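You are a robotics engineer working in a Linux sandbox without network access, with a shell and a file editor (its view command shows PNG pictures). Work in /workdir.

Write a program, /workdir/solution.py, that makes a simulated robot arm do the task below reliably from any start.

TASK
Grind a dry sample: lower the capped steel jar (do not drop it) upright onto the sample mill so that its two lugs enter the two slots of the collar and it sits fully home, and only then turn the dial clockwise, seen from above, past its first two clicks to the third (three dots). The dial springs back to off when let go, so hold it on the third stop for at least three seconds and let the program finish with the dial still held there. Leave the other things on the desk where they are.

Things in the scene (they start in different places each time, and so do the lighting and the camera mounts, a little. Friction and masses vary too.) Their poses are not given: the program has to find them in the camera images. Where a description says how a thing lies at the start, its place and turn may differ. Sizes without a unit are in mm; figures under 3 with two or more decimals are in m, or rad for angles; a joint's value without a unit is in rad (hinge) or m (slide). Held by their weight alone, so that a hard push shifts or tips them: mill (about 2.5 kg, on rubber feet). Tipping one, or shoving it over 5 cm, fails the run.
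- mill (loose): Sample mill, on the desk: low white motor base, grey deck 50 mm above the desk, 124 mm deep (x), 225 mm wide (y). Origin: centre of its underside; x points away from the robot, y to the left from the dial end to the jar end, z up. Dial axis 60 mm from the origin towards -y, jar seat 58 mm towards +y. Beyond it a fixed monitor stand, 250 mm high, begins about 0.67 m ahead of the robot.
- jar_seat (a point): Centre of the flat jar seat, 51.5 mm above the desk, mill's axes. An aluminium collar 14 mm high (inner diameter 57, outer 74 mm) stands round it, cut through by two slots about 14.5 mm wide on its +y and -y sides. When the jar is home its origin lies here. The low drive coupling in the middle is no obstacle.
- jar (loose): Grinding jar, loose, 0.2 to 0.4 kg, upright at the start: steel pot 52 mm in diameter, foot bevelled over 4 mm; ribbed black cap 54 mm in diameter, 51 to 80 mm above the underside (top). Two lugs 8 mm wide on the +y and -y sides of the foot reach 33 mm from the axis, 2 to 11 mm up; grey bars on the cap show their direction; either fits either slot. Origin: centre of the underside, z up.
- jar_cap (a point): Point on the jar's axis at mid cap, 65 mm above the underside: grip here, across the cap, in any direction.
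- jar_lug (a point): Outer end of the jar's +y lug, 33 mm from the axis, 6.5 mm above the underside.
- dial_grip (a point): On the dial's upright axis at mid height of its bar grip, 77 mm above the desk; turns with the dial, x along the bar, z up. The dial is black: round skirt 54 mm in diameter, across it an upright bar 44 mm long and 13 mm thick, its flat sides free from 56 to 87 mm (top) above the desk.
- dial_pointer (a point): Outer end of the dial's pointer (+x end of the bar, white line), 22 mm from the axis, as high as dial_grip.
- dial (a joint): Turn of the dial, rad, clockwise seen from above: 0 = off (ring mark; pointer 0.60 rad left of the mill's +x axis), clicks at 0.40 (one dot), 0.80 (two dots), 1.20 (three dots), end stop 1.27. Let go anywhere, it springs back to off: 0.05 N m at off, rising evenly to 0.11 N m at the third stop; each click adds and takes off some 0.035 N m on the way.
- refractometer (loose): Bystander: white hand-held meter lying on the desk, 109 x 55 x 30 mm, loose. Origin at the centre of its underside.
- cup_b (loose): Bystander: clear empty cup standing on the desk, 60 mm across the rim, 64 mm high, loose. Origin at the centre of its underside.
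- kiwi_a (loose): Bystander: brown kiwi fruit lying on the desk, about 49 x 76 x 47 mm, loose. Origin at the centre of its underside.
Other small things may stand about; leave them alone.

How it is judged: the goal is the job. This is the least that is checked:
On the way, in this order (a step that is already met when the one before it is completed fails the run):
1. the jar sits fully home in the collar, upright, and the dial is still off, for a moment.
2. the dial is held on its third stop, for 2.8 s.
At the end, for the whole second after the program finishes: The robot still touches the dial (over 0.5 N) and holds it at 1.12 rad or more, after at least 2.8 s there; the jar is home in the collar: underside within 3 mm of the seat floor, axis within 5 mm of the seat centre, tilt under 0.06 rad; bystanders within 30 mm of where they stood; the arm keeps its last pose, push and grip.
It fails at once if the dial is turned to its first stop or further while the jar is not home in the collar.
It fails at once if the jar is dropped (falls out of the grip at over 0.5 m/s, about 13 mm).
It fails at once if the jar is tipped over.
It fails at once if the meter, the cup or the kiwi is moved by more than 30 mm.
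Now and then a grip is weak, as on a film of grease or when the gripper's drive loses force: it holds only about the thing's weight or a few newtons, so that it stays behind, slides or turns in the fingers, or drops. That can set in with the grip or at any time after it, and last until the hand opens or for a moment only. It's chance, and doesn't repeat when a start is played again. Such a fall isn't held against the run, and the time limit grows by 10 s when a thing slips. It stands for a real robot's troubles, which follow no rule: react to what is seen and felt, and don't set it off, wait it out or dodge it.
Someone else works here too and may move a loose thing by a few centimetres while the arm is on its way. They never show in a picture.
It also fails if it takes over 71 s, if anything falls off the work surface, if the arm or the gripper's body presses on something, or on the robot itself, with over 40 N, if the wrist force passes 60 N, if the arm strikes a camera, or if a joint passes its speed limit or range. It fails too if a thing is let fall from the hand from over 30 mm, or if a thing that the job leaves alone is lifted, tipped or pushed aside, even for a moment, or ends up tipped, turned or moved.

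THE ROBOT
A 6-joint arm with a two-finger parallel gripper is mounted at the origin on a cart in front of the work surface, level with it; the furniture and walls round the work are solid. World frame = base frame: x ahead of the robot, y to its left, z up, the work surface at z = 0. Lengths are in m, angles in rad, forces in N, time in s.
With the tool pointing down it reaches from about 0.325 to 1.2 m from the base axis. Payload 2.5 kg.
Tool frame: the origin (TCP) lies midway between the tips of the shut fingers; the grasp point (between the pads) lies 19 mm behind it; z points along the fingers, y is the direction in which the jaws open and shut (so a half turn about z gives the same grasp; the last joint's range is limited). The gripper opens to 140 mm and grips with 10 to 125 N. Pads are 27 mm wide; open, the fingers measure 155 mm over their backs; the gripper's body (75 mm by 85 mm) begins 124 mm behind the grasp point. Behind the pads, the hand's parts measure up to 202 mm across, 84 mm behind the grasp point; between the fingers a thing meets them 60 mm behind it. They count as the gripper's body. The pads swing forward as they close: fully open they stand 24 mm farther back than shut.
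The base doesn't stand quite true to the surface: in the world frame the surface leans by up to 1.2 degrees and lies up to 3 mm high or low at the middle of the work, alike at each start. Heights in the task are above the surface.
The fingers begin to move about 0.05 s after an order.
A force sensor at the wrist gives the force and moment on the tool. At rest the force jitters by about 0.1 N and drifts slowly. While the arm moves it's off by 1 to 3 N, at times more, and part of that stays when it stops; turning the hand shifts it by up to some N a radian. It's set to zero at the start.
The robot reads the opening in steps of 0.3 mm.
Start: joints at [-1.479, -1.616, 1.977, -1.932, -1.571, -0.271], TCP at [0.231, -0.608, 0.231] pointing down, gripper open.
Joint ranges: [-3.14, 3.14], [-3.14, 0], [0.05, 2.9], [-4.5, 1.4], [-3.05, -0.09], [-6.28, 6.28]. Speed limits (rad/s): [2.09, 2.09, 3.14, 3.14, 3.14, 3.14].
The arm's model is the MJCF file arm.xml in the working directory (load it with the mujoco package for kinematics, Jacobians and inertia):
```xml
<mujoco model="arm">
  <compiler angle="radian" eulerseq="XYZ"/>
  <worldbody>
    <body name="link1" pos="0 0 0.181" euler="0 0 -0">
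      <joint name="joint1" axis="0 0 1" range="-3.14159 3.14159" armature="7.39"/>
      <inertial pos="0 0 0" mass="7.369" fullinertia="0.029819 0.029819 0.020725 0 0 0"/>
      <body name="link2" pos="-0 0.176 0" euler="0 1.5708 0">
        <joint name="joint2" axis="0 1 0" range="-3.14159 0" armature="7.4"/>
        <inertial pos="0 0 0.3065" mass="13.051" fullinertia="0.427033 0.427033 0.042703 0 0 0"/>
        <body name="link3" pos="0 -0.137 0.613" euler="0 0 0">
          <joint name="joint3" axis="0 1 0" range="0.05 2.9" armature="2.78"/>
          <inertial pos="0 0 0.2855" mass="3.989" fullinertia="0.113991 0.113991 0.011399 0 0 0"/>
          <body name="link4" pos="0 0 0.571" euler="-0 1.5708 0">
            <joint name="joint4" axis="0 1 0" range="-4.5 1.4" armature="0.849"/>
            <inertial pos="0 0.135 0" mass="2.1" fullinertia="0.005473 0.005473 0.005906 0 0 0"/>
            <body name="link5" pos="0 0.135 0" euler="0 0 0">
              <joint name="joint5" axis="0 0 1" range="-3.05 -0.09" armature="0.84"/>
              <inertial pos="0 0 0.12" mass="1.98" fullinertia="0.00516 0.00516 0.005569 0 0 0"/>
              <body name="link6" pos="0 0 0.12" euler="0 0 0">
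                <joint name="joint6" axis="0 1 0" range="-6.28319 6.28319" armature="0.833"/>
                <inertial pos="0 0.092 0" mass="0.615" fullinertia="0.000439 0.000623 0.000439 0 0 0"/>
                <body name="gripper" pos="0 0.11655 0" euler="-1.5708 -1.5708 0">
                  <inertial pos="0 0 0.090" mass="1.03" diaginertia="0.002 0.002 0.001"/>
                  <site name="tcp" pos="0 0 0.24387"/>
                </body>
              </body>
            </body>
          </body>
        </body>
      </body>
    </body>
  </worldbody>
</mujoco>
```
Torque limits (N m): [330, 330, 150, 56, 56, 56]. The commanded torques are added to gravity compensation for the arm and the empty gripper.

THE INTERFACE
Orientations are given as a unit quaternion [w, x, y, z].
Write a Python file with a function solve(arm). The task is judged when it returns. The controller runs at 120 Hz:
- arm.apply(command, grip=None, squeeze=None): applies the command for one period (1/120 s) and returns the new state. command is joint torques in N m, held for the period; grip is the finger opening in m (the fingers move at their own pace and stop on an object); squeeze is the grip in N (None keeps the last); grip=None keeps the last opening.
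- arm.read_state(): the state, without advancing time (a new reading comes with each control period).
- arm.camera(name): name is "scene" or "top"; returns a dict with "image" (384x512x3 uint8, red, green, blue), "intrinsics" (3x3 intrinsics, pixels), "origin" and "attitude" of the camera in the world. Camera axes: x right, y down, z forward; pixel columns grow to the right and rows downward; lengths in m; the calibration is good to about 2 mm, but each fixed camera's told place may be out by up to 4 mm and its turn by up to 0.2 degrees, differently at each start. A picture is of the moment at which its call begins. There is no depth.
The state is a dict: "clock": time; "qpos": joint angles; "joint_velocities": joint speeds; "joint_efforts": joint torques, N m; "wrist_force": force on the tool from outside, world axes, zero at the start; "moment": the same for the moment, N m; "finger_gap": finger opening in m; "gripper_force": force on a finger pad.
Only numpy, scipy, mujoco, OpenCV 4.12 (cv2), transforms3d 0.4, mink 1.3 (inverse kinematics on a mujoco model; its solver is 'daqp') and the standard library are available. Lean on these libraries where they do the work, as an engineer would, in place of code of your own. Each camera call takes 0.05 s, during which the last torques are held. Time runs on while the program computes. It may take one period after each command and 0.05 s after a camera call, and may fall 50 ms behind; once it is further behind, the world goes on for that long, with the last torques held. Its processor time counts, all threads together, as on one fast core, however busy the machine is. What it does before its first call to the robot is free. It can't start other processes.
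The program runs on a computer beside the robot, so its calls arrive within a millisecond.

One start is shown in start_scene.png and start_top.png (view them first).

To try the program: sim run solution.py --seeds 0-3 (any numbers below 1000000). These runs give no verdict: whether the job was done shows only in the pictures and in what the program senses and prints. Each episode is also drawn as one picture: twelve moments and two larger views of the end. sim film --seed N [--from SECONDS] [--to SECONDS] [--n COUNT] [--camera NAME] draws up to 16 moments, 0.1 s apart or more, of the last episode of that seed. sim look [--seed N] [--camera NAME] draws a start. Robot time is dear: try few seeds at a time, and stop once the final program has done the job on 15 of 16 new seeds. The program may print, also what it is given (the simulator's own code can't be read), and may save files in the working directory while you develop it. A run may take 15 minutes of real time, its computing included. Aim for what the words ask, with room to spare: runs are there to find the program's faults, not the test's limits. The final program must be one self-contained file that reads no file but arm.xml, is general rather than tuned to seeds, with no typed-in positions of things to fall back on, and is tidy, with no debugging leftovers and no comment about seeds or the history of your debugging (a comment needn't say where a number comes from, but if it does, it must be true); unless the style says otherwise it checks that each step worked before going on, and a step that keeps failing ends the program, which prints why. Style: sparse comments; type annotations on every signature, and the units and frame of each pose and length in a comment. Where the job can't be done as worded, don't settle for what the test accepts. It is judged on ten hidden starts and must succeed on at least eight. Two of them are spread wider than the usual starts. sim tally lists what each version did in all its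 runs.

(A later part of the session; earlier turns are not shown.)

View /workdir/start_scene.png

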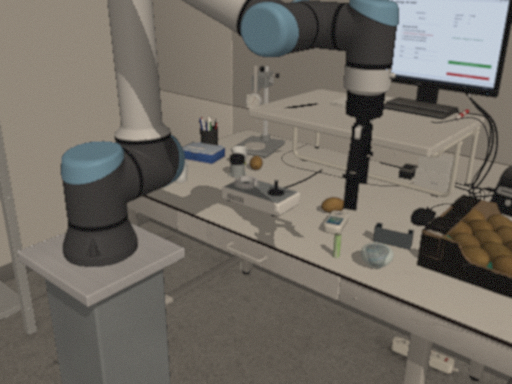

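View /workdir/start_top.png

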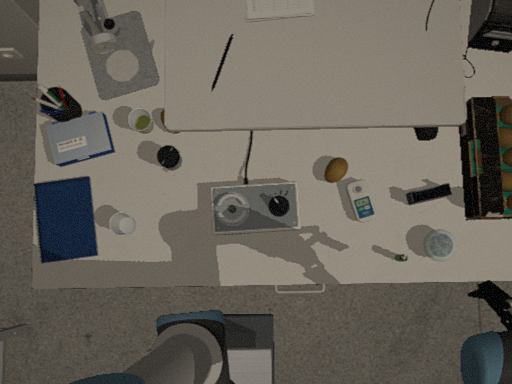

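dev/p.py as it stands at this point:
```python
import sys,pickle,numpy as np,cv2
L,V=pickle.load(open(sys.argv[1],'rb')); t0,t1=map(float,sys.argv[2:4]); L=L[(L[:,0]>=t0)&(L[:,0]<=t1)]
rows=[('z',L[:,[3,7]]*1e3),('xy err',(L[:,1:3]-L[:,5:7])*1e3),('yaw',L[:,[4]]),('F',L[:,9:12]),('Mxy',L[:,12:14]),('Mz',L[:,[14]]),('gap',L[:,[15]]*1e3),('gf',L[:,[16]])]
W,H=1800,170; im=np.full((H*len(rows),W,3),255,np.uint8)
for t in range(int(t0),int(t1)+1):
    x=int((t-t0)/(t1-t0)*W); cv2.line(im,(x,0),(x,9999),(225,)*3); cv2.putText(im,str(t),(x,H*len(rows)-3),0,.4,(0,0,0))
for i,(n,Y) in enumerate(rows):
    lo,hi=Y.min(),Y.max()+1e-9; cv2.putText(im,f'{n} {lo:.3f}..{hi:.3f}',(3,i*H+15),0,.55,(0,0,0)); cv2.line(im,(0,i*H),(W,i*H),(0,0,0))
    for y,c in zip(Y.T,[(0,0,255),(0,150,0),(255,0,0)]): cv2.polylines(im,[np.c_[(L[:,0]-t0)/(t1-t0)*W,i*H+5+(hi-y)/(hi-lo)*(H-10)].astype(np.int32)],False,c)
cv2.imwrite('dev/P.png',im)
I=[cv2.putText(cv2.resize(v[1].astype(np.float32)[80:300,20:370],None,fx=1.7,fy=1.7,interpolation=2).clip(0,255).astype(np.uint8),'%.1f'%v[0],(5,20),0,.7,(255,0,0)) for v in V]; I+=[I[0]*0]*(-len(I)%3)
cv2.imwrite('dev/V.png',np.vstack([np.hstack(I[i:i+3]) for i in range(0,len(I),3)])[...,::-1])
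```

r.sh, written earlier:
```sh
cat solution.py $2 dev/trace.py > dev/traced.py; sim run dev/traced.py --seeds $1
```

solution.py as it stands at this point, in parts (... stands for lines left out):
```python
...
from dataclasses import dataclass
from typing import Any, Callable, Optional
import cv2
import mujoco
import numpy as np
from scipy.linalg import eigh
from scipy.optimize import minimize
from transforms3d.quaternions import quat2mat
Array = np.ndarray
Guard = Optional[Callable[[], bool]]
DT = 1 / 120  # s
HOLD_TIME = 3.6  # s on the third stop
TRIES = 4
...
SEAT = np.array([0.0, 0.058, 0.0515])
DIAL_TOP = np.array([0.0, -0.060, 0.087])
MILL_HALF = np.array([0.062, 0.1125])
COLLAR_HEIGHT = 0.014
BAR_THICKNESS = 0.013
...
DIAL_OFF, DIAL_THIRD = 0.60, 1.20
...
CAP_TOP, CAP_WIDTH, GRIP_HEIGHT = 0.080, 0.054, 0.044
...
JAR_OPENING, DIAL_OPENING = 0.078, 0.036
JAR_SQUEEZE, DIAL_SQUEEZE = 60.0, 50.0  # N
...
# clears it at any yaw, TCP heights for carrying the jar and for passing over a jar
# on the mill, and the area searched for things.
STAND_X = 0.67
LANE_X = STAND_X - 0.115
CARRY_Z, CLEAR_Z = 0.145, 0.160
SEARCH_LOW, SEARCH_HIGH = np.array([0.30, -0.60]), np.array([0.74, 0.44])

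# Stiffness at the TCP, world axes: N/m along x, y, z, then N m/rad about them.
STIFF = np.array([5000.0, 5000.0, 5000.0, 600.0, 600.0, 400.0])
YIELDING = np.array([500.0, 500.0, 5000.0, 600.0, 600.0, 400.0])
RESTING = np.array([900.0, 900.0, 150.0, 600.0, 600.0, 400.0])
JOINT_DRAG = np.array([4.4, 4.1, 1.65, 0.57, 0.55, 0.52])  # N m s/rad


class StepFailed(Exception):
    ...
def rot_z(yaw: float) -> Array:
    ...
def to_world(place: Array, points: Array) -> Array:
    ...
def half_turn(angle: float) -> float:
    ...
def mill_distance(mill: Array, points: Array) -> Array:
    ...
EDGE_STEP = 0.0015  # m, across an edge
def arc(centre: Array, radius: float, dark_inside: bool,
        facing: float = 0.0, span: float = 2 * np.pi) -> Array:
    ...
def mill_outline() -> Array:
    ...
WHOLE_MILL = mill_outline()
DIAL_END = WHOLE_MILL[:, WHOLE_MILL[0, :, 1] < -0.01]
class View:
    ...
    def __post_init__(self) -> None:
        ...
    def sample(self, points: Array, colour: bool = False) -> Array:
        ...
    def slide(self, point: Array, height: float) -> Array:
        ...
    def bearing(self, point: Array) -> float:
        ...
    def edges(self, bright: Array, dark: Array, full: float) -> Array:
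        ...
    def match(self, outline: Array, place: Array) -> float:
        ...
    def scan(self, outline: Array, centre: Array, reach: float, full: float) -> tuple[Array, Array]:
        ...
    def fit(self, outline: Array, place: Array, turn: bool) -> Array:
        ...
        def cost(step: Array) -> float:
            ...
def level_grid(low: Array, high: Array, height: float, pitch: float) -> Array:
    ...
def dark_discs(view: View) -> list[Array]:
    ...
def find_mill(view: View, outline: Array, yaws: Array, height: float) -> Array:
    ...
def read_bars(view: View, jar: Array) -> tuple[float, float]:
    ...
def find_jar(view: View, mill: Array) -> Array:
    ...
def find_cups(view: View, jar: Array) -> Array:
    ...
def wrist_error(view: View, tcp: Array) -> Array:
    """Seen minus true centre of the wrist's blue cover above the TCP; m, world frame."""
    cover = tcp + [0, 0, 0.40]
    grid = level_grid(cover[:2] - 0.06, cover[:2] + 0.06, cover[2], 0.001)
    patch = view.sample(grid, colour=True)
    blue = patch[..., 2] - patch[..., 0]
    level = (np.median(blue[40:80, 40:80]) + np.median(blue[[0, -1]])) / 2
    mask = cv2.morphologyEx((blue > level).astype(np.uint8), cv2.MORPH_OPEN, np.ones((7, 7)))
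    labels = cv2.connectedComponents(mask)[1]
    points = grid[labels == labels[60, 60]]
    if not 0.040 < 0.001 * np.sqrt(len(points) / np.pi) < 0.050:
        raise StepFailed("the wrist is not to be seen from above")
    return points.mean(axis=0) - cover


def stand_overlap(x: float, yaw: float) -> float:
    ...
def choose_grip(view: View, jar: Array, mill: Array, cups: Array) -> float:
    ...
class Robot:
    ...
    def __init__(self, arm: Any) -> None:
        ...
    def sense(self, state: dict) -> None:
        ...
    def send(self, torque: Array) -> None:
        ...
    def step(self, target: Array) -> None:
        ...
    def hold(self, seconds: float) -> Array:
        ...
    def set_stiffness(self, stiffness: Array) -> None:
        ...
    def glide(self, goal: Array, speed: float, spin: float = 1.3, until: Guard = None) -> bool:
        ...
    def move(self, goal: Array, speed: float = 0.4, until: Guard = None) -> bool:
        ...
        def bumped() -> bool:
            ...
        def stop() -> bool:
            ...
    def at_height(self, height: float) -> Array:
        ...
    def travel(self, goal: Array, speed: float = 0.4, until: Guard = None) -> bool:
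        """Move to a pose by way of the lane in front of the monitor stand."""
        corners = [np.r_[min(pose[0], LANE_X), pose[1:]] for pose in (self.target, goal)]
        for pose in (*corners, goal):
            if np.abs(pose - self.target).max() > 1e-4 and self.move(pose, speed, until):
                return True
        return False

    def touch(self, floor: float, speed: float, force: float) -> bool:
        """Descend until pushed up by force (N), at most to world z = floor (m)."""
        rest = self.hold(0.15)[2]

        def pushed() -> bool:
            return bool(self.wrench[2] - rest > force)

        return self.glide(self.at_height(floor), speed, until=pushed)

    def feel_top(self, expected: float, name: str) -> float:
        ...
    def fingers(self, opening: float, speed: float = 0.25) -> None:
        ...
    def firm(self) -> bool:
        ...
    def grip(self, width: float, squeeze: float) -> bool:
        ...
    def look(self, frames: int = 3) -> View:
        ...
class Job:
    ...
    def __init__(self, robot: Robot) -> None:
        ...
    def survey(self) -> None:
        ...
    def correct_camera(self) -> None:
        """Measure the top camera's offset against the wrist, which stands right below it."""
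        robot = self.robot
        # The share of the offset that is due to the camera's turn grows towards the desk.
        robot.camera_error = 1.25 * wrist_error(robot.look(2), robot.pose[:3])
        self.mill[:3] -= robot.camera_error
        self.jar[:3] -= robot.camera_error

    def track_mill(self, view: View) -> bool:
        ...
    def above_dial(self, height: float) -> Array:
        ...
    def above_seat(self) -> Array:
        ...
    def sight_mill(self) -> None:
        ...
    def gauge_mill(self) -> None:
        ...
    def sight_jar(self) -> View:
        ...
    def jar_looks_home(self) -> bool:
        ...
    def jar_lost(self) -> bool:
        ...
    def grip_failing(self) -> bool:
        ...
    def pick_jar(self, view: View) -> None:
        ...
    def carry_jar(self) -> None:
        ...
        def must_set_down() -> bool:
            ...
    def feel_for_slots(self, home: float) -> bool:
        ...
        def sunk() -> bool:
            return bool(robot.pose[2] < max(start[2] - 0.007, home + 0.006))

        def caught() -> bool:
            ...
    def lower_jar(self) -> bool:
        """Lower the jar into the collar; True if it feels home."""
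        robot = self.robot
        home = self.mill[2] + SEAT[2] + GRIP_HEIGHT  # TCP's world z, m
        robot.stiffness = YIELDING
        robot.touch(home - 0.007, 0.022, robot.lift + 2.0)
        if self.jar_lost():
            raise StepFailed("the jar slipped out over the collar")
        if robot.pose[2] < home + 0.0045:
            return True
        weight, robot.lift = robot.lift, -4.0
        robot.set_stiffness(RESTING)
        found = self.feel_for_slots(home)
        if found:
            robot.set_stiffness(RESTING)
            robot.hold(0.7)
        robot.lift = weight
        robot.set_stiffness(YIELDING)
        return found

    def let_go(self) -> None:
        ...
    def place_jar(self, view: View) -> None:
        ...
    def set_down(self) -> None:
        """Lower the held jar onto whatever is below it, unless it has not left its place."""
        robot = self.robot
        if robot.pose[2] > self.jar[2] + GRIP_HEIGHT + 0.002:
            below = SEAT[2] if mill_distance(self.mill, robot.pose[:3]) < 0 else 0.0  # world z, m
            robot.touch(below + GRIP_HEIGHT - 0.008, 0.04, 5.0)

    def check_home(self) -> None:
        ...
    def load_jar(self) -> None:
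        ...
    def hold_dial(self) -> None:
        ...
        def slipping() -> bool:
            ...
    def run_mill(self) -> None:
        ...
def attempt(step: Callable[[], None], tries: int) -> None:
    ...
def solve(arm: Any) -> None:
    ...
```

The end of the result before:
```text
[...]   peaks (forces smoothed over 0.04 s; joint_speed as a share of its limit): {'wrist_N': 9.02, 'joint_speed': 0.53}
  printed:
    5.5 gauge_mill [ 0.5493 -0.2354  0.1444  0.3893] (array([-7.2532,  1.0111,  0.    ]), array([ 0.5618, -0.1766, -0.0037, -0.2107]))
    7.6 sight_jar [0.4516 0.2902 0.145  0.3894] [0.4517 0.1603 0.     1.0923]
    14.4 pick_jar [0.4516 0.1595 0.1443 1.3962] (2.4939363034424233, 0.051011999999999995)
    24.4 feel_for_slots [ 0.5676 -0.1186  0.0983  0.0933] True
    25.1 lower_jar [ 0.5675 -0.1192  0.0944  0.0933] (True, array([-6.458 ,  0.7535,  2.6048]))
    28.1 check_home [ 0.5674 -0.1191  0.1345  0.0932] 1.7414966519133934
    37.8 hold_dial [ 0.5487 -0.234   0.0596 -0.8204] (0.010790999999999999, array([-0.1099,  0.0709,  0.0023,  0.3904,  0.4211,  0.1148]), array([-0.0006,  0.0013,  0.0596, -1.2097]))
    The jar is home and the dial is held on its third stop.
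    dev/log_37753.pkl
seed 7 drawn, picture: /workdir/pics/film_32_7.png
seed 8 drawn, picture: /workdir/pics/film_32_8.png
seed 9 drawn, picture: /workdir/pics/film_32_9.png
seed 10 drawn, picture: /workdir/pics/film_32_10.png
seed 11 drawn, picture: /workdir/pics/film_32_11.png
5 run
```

```bash
cd /workdir; python dev/p.py dev/log_37576.pkl 11 20; cp dev/P.png dev/P2.png; python dev/p.py dev/log_37753.pkl 11.5 26.5; sim film --seed 11 --from 13 --to 26 --n 12 --camera scene
```

View /workdir/dev/P.png

View /workdir/dev/P2.png

```text
picture: /workdir/pics/part_0_11.png
```

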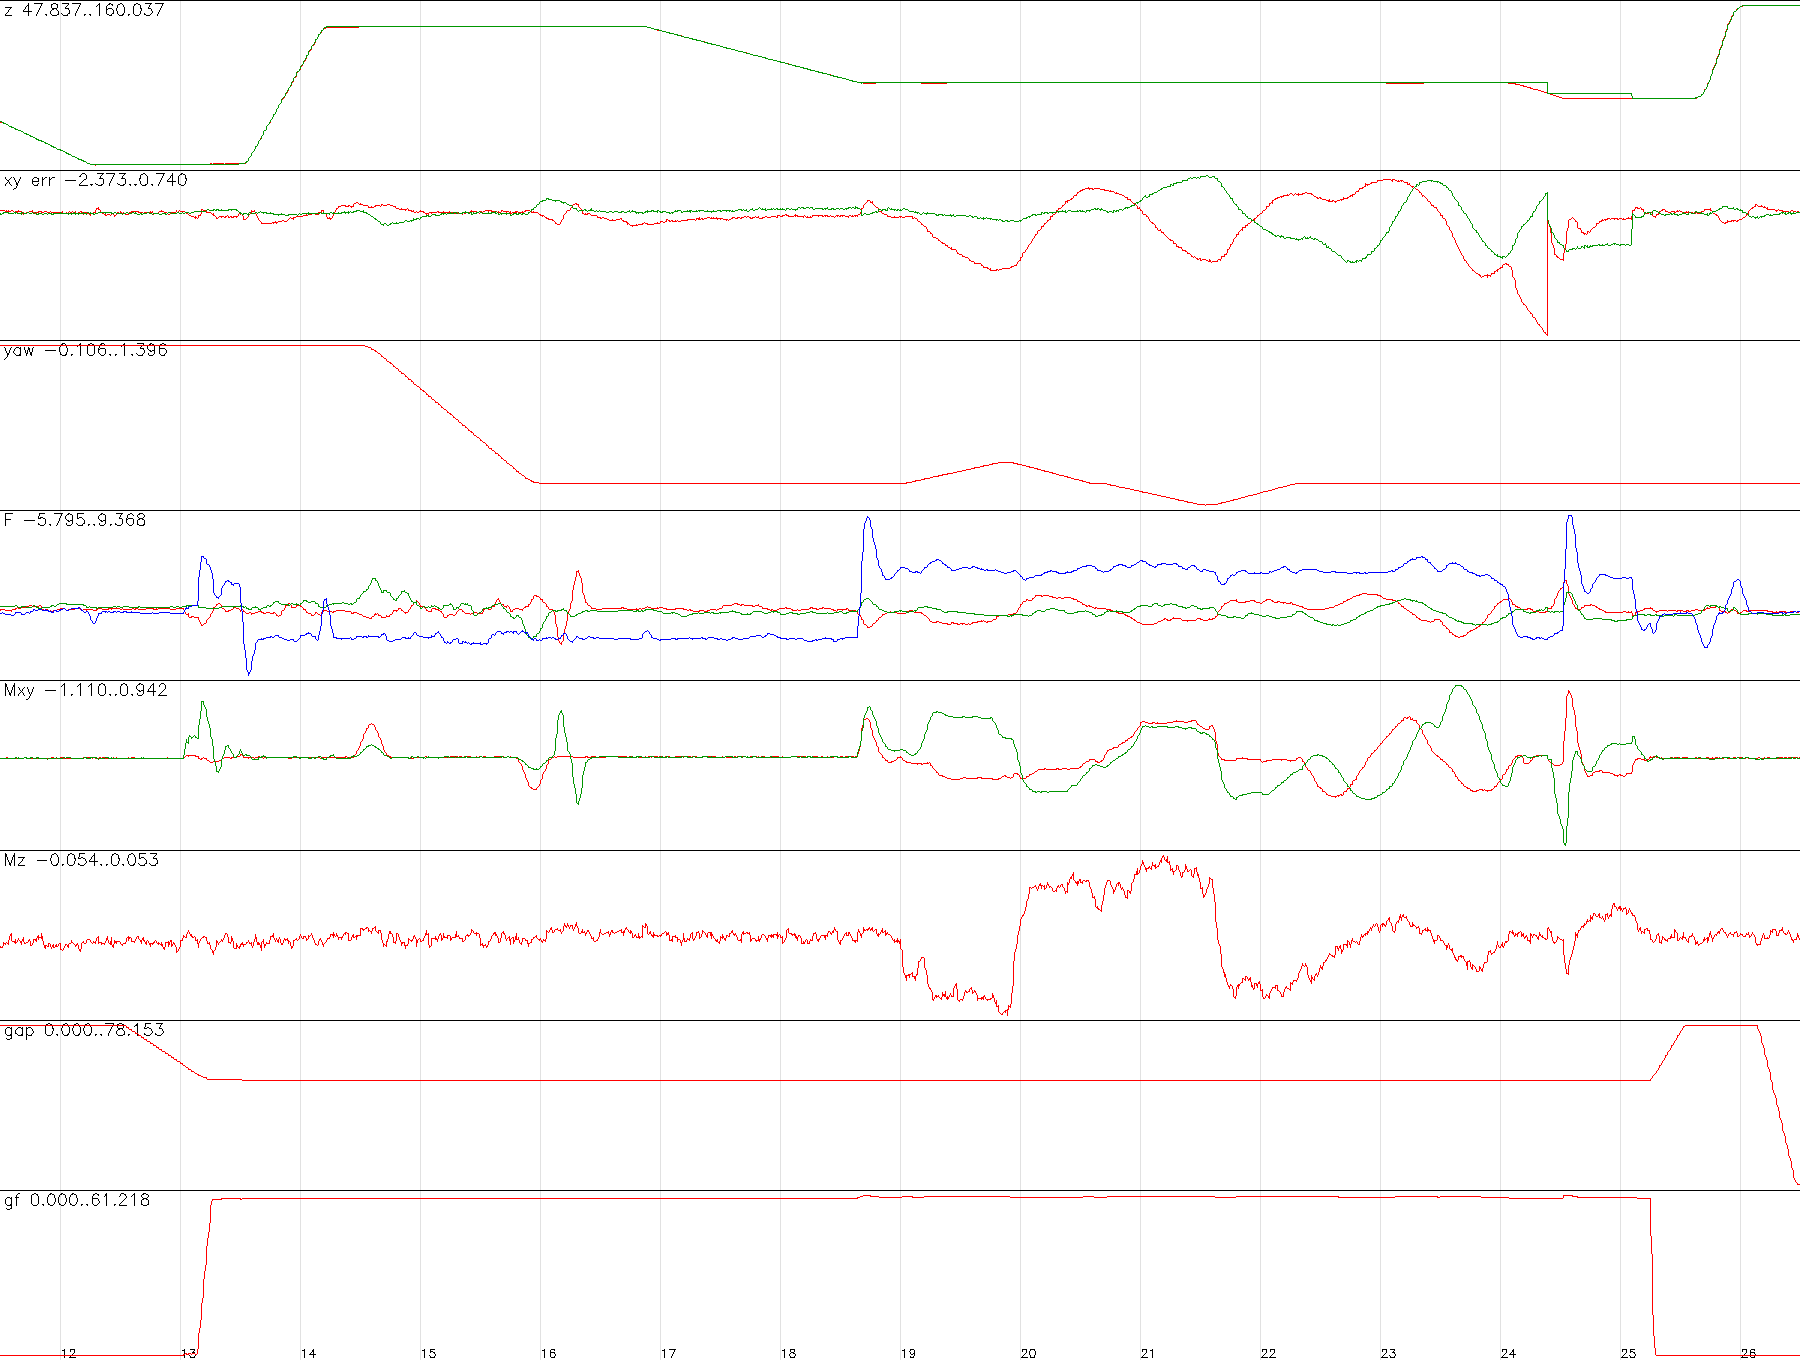

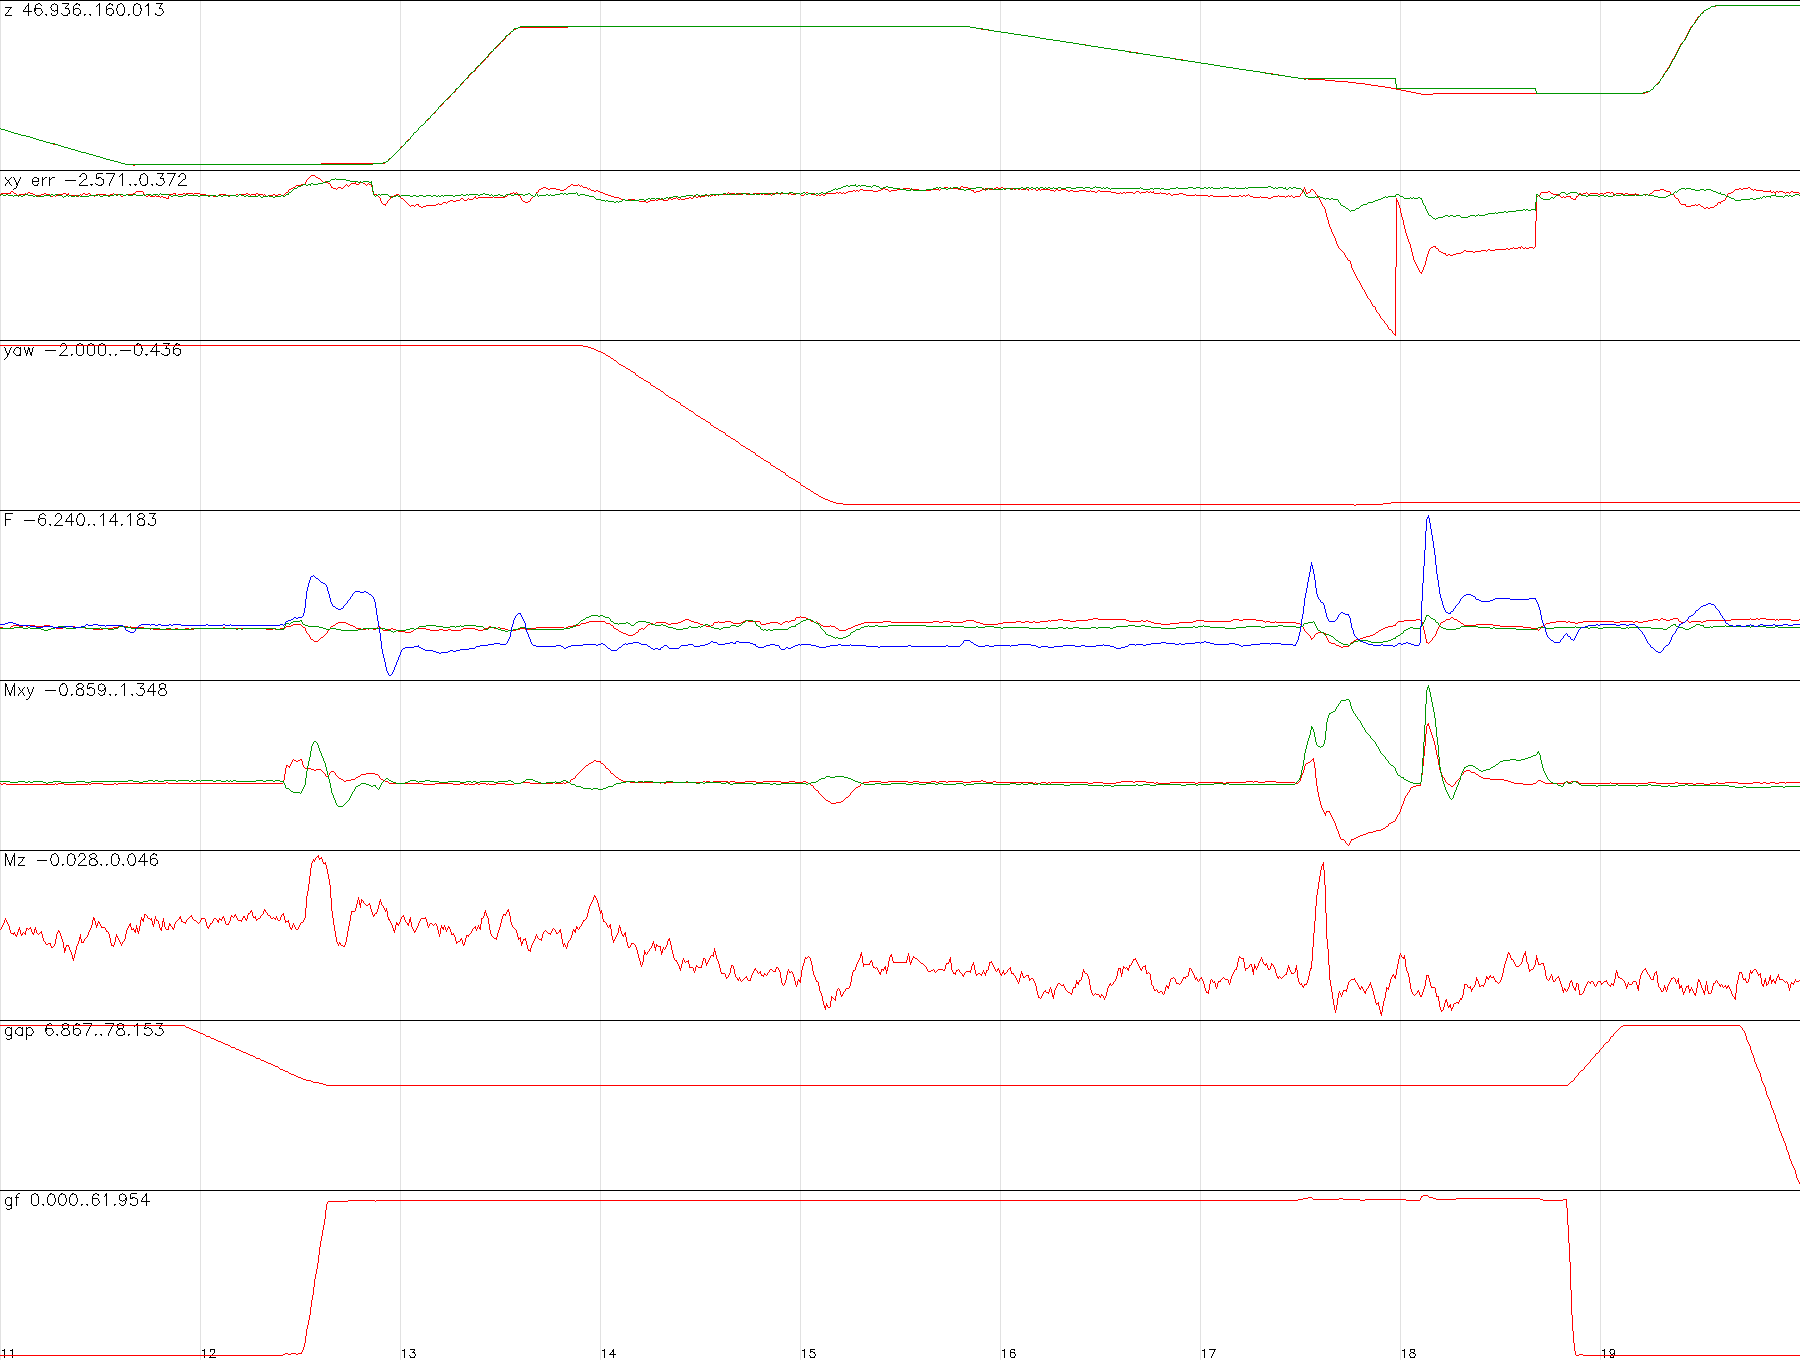

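```bash
cd /workdir; cat > dev/c.py <<'E'
import sys,pickle,glob; sys.path.insert(0,'.')
from solution import *
np.set_printoptions(precision=2,suppress=True,linewidth=200)
A=[];I=[]
for f in sorted(glob.glob('dev/log_*')):
    L,V=pickle.load(open(f,'rb'))
    if L[-1,0]<20: continue
    i=np.nonzero(L[:,15]>.03)[0][-1]; p0=L[i,5:7]; j=i+np.nonzero(L[i:,4]<L[i,4]-.02)[0][0]
    N=np.array([[-np.sin(L[k,4]),np.cos(L[k,4])] for k in (j,-1)]); e=np.linalg.solve(N,[N[0]@(L[j,1:3]-p0),N[1]@(L[-1,1:3]-p0)])*1e3
    c=(V[0][3]-V[-1][3])[:2]*1e3
    t,im,P,o=V[1]; v=View(im.astype(np.float32),P,o); p=L[np.searchsorted(L[:,0],t)-1,1:4]; w=wrist_error(v,p)[:2]*1e3
    print(f,'wrist',w,'resid',e,'true',c-e); A.append(np.r_[w,c-e])
    g=v.sample(level_grid(p[:2]-.06,p[:2]+.0599,p[2]+.4,.0004),True)*1.4; cv2.circle(g,(int(150+w[1]/.4),int(150+w[0]/.4)),115,(255,0,0)); I.append(g)
A=np.array(A); n=len(A); X=np.c_[np.r_[A[:,0],A[:,1]],np.repeat(np.eye(2),n,0)]; y=np.r_[A[:,2],A[:,3]]; b=np.linalg.lstsq(X,y,rcond=None)[0]; print(b,(y-X@b).reshape(2,-1))
cv2.imwrite('dev/S.png',np.hstack(I[:5]).clip(0,255).astype(np.uint8)[...,::-1])
E
python dev/c.py
```

View /workdir/dev/S.png

```text
dev/log_37206.pkl wrist [3.46 3.13] resid [0.22 1.92] true [4.14 1.94]
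dev/log_37459.pkl wrist [-2.29  0.13] resid [-1.13  0.31] true [-1.81 -0.2 ]
dev/log_37576.pkl wrist [-1.99  1.52] resid [-1.18  0.85] true [-1.29  0.94]
dev/log_37753.pkl wrist [-5.83  0.86] resid [-0.3   0.97] true [-6.95  0.04]
dev/log_38441.pkl wrist [-1.53  0.23] resid [-1.74  0.68] true [-0.14 -0.59]
dev/log_38470.pkl wrist [0.89 2.33] resid [-1.43  1.03] true [2.57 1.78]
dev/log_38824.pkl wrist [-1.46  1.44] resid [-1.67 -0.84] true [-0.15  2.56]
dev/log_39775.pkl wrist [1.05 1.61] resid [-0.49  0.89] true [1.8  1.05]
dev/log_39997.pkl wrist [-4.01  4.75] resid [-2.    0.27] true [-3.01  5.6 ]
dev/log_40015.pkl wrist [-1.32 -1.  ] resid [-0.97  1.55] true [-0.69 -2.83]
dev/log_40173.pkl wrist [-5.    2.69] resid [-0.99  1.17] true [-5.36  2.06]
dev/log_40177.pkl wrist [-2.11  0.84] resid [-3.88  0.02] true [1.24 0.93]
[ 1.18  1.18 -0.72] [[-1.13 -0.29 -0.11 -1.24  0.5   0.34  0.39 -0.62  0.55 -0.31 -0.63  2.56]
 [-1.04  0.36 -0.14 -0.26 -0.14 -0.25  1.57 -0.13  0.71 -0.92 -0.4   0.65]]
```

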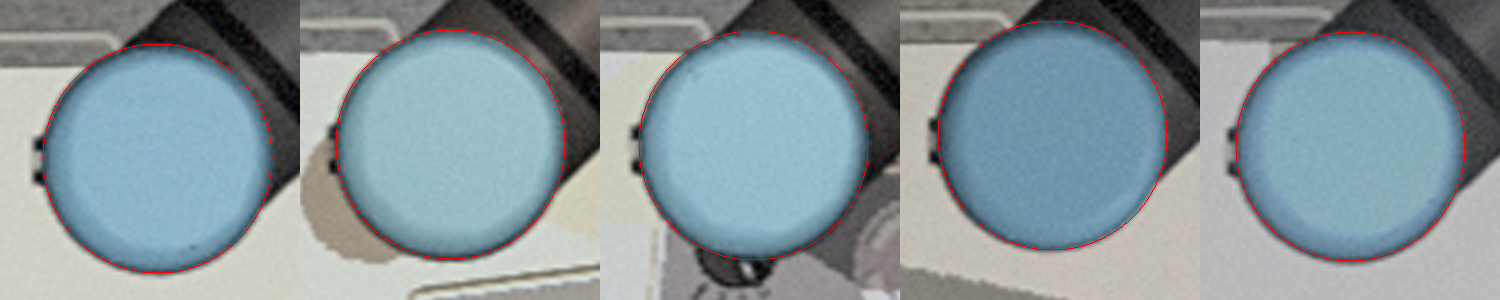

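```bash
cd /workdir; python - <<'E'
s=open('solution.py').read()
def rep(a,b):
    global s
    assert s.count(a)==1,a
    s=s.replace(a,b)
rep("    cover = tcp + [0, 0, 0.40]\n","    cover = tcp + WRIST_COVER\n")
rep("# Stiffness at the TCP","# From the TCP to the centre of the wrist's blue cover, below the top camera; m, world axes.\nWRIST_COVER = np.array([-0.001, 0.0006, 0.40])\n\n# Stiffness at the TCP")
rep("1.25 * wrist","1.2 * wrist")
rep("home + 0.006))","home + 0.007))")
rep("force: float) -> bool:\n        \"\"\"Descend","force: float, until: Guard = None) -> bool:\n        \"\"\"Descend")
rep("return bool(self.wrench[2] - rest > force)","return bool(self.wrench[2] - rest > force) or (until is not None and until())")
rep("robot.lift + 2.0)","robot.lift + 2.0, self.jar_lost)")
rep('''            robot.touch(below + GRIP_HEIGHT - 0.008, 0.04, 5.0)
''','''            if robot.target[2] > below + CAP_TOP + 0.02:
                robot.move(robot.at_height(below + CAP_TOP + 0.005), 0.2, self.jar_lost)
            robot.touch(below + GRIP_HEIGHT - 0.008, 0.03, 5.0, self.jar_lost)
''')
open('solution.py','w').write(s)
E
cat > dev/faults.py <<'E'

def _inject(arm):
    import solution_dummy
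E
cat > dev/faults.py <<'E'

N={'pick':0,'weak':0,'dial':0}
_p=Job.pick_jar
def _pick(self,v):
    global GRIP_HEIGHT
    N['pick']+=1; first=N['pick']==1
    if first and 'low' in MODE: GRIP_HEIGHT+=.014
    try: _p(self,v)
    finally: GRIP_HEIGHT=.044
    if first:
        if 'yaw' in MODE: self.lug_offset+=.17
        if 'far' in MODE or 'rim' in MODE: self.lug_offset+=.6
        if 'mill' in MODE: self.mill=self.mill+[.02,-.02,0,.1]
        if 'weak' in MODE: N['weak']=self.robot.state['clock']+.4
Job.pick_jar=_pick
_f=Robot.firm
def _firm(self):
    if N['weak'] and N['pick']==1 and self.state['clock']>N['weak']: return False
    if 'dial' in MODE and self.gap<.02:
        N['dial']+=1
        if N['dial']==230: return False
    return _f(self)
Robot.firm=_firm
if 'rim' in MODE:
    _fs=Job.feel_for_slots
    Job.feel_for_slots=lambda s,h: N['pick']==1 or _fs(s,h)
E
i=12; for m in "yaw mill dial" "low" "weak" "rim" "far"; do echo "=== $m"; (echo; echo "MODE='$m'"; cat dev/faults.py) > dev/f.py; sh dev/r.sh $i dev/f.py; i=$((i+1)); done
```

```text
=== yaw mill dial
seed 12: ran (45.68 s, 0.19 s of it while the program computed)
  peaks (forces smoothed over 0.04 s; joint_speed as a share of its limit): {'wrist_N': 13.0, 'joint_speed': 0.46}
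  printed:
    5.1 gauge_mill [ 0.4308 -0.1754  0.1445  0.4536] (array([-1.5981,  3.1288,  0.    ]), array([ 0.4396, -0.1161, -0.0017, -0.1464]))
    7.2 sight_jar [0.5225 0.3567 0.1451 0.4535] [ 0.5224  0.2267  0.     -1.1118]
    13.8 pick_jar [ 0.5222  0.2256  0.144  -0.3491] (3.892777249730046, 0.051338999999999996)
    MILL MOVED 15.875 [ 0.4395 -0.1164 -0.0017 -0.1437]
    21.4 feel_for_slots [ 0.4468 -0.0583  0.1012  0.6166] True
    22.1 lower_jar [ 0.4473 -0.0581  0.0965  0.6166] (True, array([-0.4774,  0.8275,  2.725 ]))
    25.1 check_home [ 0.4474 -0.058   0.1366  0.6167] 1.8347260025708967
    32.3 hold_dial [ 0.4303 -0.1763  0.0617 -0.7534] (0.010790999999999999, array([-0.3322, -0.5447,  0.1285,  0.1933,  0.4757,  0.1267]), array([-0.0006, -0.0005,  0.0617, -1.2097]))
    Trying again: the dial did not stay on its third stop.
    44.4 hold_dial [ 0.4303 -0.1763  0.0616 -0.7534] (0.010790999999999999, array([-0.5762, -0.3713, -0.0487,  0.1627,  0.4711,  0.1323]), array([-0.0006, -0.0006,  0.0616, -1.2097]))
    The jar is home and the dial is held on its third stop.
    dev/log_38142.pkl
seed 12 drawn, picture: /workdir/pics/film_33_12.png
1 run
=== low
seed 13: ran (33.66 s, 0.17 s of it while the program computed)
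  peaks (forces smoothed over 0.04 s; joint_speed as a share of its limit): {'wrist_N': 11.24, 'joint_speed': 0.46}; upsets: ['jar was moved 32 mm at 5.7 s']
  printed:
    5.1 gauge_mill [ 0.4206 -0.1739  0.1444  0.4943] (array([0.0397, 1.4941, 0.    ]), array([ 0.427 , -0.1142, -0.0016, -0.1057]))
    7.2 sight_jar [0.4973 0.3618 0.145  0.4944] [ 0.4801  0.2054  0.     -0.9847]
    13.2 pick_jar [0.4799 0.2045 0.1441 0.1745] (3.473743546470416, 0.050358)
    19.0 feel_for_slots [ 0.4332 -0.056   0.1136  1.0528] True
    19.7 lower_jar [ 0.4334 -0.0557  0.1136  1.0527] (True, array([ 0.26  ,  0.8305, 19.6551]))
    22.6 check_home [ 0.4334 -0.0556  0.1368  1.0528] 1.9019540466261031
    32.4 hold_dial [ 0.4198 -0.174   0.0618 -0.7153] (0.010790999999999999, array([ 0.2998, -0.8065, -0.0155,  0.1957,  0.5009,  0.1193]), array([-0.0009, -0.0001,  0.0618, -1.2097]))
    The jar is home and the dial is held on its third stop.
    dev/log_39937.pkl
seed 13 drawn, picture: /workdir/pics/film_34_13.png
1 run
=== weak
seed 14: ran (40.31 s, 0.23 s of it while the program computed)
  peaks (forces smoothed over 0.04 s; joint_speed as a share of its limit): {'wrist_N': 8.25, 'joint_speed': 0.52}
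  printed:
    5.2 gauge_mill [ 0.4447 -0.0839  0.1445  0.7587] (array([-2.6416,  6.0215,  0.    ]), array([ 0.4353, -0.0246, -0.    ,  0.1587]))
    7.0 sight_jar [0.555  0.3022 0.145  0.7587] [ 0.5547  0.1723  0.     -1.2872]
    13.3 pick_jar [ 0.5543  0.1718  0.0479 -0.7854] (0.0, 0.05232)
    13.3 set_down [ 0.5543  0.1718  0.0479 -0.7854] None
    Trying again: the fingers got no firm grip on the cap.
    15.8 sight_jar [ 0.5542  0.3014  0.16   -0.7853] [ 0.5534  0.1721  0.     -1.3652]
    22.3 pick_jar [ 0.5532  0.1714  0.1441 -0.8727] (3.904682070958349, 0.051011999999999995)
    26.4 lower_jar [0.4264 0.0331 0.0985 0.6513] (True, array([0.2686, 0.4267, 3.06  ]))
    29.4 check_home [0.4261 0.0332 0.1386 0.6513] 2.0982121435361156
    39.0 hold_dial [ 0.4439 -0.0831  0.0634 -0.451 ] (0.010790999999999999, array([ 0.1024,  0.0218, -0.0595,  0.4271,  0.557 ,  0.1164]), array([-0.0008,  0.0008,  0.0634, -1.2097]))
    The jar is home and the dial is held on its third stop.
    dev/log_37556.pkl
seed 14 drawn, picture: /workdir/pics/film_35_14.png
1 run
=== rim
seed 15: ran (46.71 s, 0.25 s of it while the program computed)
  peaks (forces smoothed over 0.04 s; joint_speed as a share of its limit): {'wrist_N': 9.99, 'joint_speed': 0.53}
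  printed:
    5.3 gauge_mill [ 0.5356 -0.2114  0.1444  0.3971] (array([-1.058 ,  2.3579,  0.    ]), array([ 0.5477, -0.1526, -0.0032, -0.2029]))
    7.3 sight_jar [0.5174 0.2923 0.145  0.3971] [0.5174 0.1623 0.     0.1779]
    13.9 pick_jar [ 0.5173  0.1615  0.1441 -0.2619] (4.0, 0.051338999999999996)
    17.8 feel_for_slots [ 0.5596 -0.0957  0.1064 -0.0426] True
    18.5 lower_jar [ 0.5596 -0.0957  0.1065 -0.0426] (True, array([ 0.2006,  0.0858, 14.24  ]))
    20.9 check_home [ 0.5595 -0.0957  0.1469 -0.0427] 13.627996833719264
    Trying again: the jar stands 14 mm above home.
    22.4 sight_jar [ 0.5549  0.0344  0.16   -0.0426] [ 0.5597 -0.0956  0.0585  0.3815]
    28.5 pick_jar [ 0.5594 -0.0958  0.1441  0.2618] (3.8946871632071733, 0.051011999999999995)
    32.5 lower_jar [ 0.5596 -0.0957  0.0945 -0.3226] (True, array([0.2438, 0.0164, 2.2439]))
    35.5 check_home [ 0.5593 -0.0955  0.1351 -0.3226] 1.7651800912593107
    45.4 hold_dial [ 0.536  -0.2117  0.0602 -0.8127] (0.010790999999999999, array([-0.1766,  0.4584,  0.2945,  0.5374,  0.2706,  0.1212]), array([ 0.0004, -0.0004,  0.0602, -1.2097]))
    The jar is home and the dial is held on its third stop.
    dev/log_37792.pkl
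seed 15 drawn, picture: /workdir/pics/film_36_15.png
1 run
=== far
seed 16: ran (41.77 s, 0.25 s of it while the program computed)
  peaks (forces smoothed over 0.04 s; joint_speed as a share of its limit): {'wrist_N': 8.58, 'joint_speed': 0.52}; upsets: ['jar was moved 20 mm at 5.5 s']
  printed:
    5.1 gauge_mill [ 0.4603 -0.198   0.1444  0.5325] (array([-2.938 , -1.7367,  0.    ]), array([ 0.4644, -0.1381, -0.0023, -0.0675]))
    7.0 sight_jar [0.5472 0.2229 0.145  0.5326] [ 0.567   0.0892  0.     -1.4058]
    13.6 pick_jar [ 0.5666  0.0892  0.062  -0.6109] (0.0, 0.051666)
    13.9 set_down [ 0.5669  0.089   0.0611 -0.6109] None
    Trying again: the grip failed as the jar was lifted.
    16.5 sight_jar [ 0.5549  0.2189  0.16   -0.6109] [0.5652 0.0882 0.     1.5491]
    23.4 pick_jar [ 0.5652  0.0881  0.1443 -0.6109] (2.7463021942787837, 0.051011999999999995)
    27.8 lower_jar [ 0.4686 -0.0796  0.0959  0.9141] (True, array([0.2429, 0.674 , 2.7745]))
    30.8 check_home [ 0.4683 -0.0793  0.1361  0.9142] 1.9317345331730795
    40.5 hold_dial [ 0.4596 -0.1972  0.061  -0.6772] (0.010790999999999999, array([ 0.1276,  0.1292, -0.149 ,  0.3644,  0.4706,  0.1206]), array([-0.0007,  0.0008,  0.061 , -1.2097]))
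    The jar is home and the dial is held on its third stop.
    dev/log_37468.pkl
seed 16 drawn, picture: /workdir/pics/film_37_16.png
1 run
```

```bash
cd /workdir; python dev/p.py dev/log_37468.pkl 12.5 15; sed -i "s/    finally: GRIP_HEIGHT=.044/    except StepFailed: N['pick']-=1; raise\n    finally: GRIP_HEIGHT=.044/" dev/faults.py
i=17; for m in "weak" "far"; do echo "=== $m"; (echo; echo "MODE='$m'"; cat dev/faults.py) > dev/f.py; sh dev/r.sh $i dev/f.py; i=$((i+1)); done
```

View /workdir/dev/P.png

```text
=== weak
seed 17: ran (43.62 s, 0.28 s of it while the program computed)
  peaks (forces smoothed over 0.04 s; joint_speed as a share of its limit): {'wrist_N': 12.4, 'joint_speed': 0.49}
  printed:
    5.4 gauge_mill [ 0.5287 -0.2468  0.1444  0.5401] (array([-4.7705,  2.4228,  0.    ]), array([ 0.5323, -0.1869, -0.0038, -0.0599]))
    7.5 sight_jar [0.4091 0.2624 0.145  0.5401] [ 0.4094  0.1325  0.     -0.8179]
    13.9 pick_jar [0.4095 0.1319 0.1442 0.1745] (3.318601869170441, 0.051011999999999995)
    16.4 set_down [0.4395 0.07   0.0468 0.3544] None
    Trying again: the grip failed on the way to the mill.
    18.9 sight_jar [0.4393 0.1998 0.16   0.3545] [ 0.4393  0.0685  0.     -0.6427]
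    25.5 pick_jar [ 0.4395  0.0683  0.1442 -0.0872] (3.078798684184049, 0.051011999999999995)
    29.6 lower_jar [ 0.5358 -0.1289  0.0942  0.4955] (True, array([-0.    ,  0.0715,  2.5568]))
    32.6 check_home [ 0.5356 -0.1288  0.1346  0.4956] 1.9562558774747218
    42.3 hold_dial [ 0.5283 -0.2467  0.0595 -0.6696] (0.010790999999999999, array([-0.3448,  0.44  ,  0.3805,  0.3414,  0.508 ,  0.1051]), array([-0.0004,  0.0001,  0.0595, -1.2097]))
    The jar is home and the dial is held on its third stop.
    dev/log_39732.pkl
seed 17 drawn, picture: /workdir/pics/film_38_17.png
1 run
=== far
seed 18: ran (55.78 s, 0.23 s of it while the program computed)
  peaks (forces smoothed over 0.04 s; joint_speed as a share of its limit): {'wrist_N': 11.53, 'joint_speed': 0.5}; upsets: ['jar was moved 35 mm at 5.7 s']
  printed:
    5.1 gauge_mill [ 0.5033 -0.1095  0.1444  0.4128] (array([ 1.3261,  4.6352, -0.    ]), array([ 0.5145, -0.0506, -0.001 , -0.1872]))
    7.0 sight_jar [0.3804 0.3106 0.1451 0.4128] [0.4108 0.1985 0.     0.4795]
    13.3 pick_jar [0.4108 0.1974 0.1442 0.5236] (3.312079671360248, 0.051338999999999996)
    24.8 feel_for_slots [0.5259 0.012  0.1093 0.4566] False
    24.8 lower_jar [0.5259 0.012  0.1093 0.4566] (False, array([ 0.6235,  5.6269, 14.7765]))
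    28.4 set_down [0.4108 0.1973 0.0495 0.5236] None
    Trying again: the lugs did not find the slots.
    30.9 sight_jar [0.4106 0.3272 0.16   0.5237] [0.4115 0.1969 0.     0.4668]
    37.3 pick_jar [ 0.4115  0.196   0.1441 -0.0001] (3.356118125561841, 0.051011999999999995)
    41.4 lower_jar [ 0.5255  0.0064  0.0969 -0.6539] (True, array([ 0.2745, -0.0335,  2.4194]))
    44.3 check_home [ 0.5252  0.0065  0.1373 -0.654 ] 1.8563256047322008
    54.5 hold_dial [ 0.5035 -0.1087  0.0624 -0.7969] (0.010790999999999999, array([-0.1098,  0.037 ,  0.1695,  0.584 ,  0.3133,  0.1221]), array([ 0.0002,  0.0009,  0.0624, -1.2097]))
    The jar is home and the dial is held on its third stop.
    dev/log_36969.pkl
seed 18 drawn, picture: /workdir/pics/film_39_18.png
1 run
```

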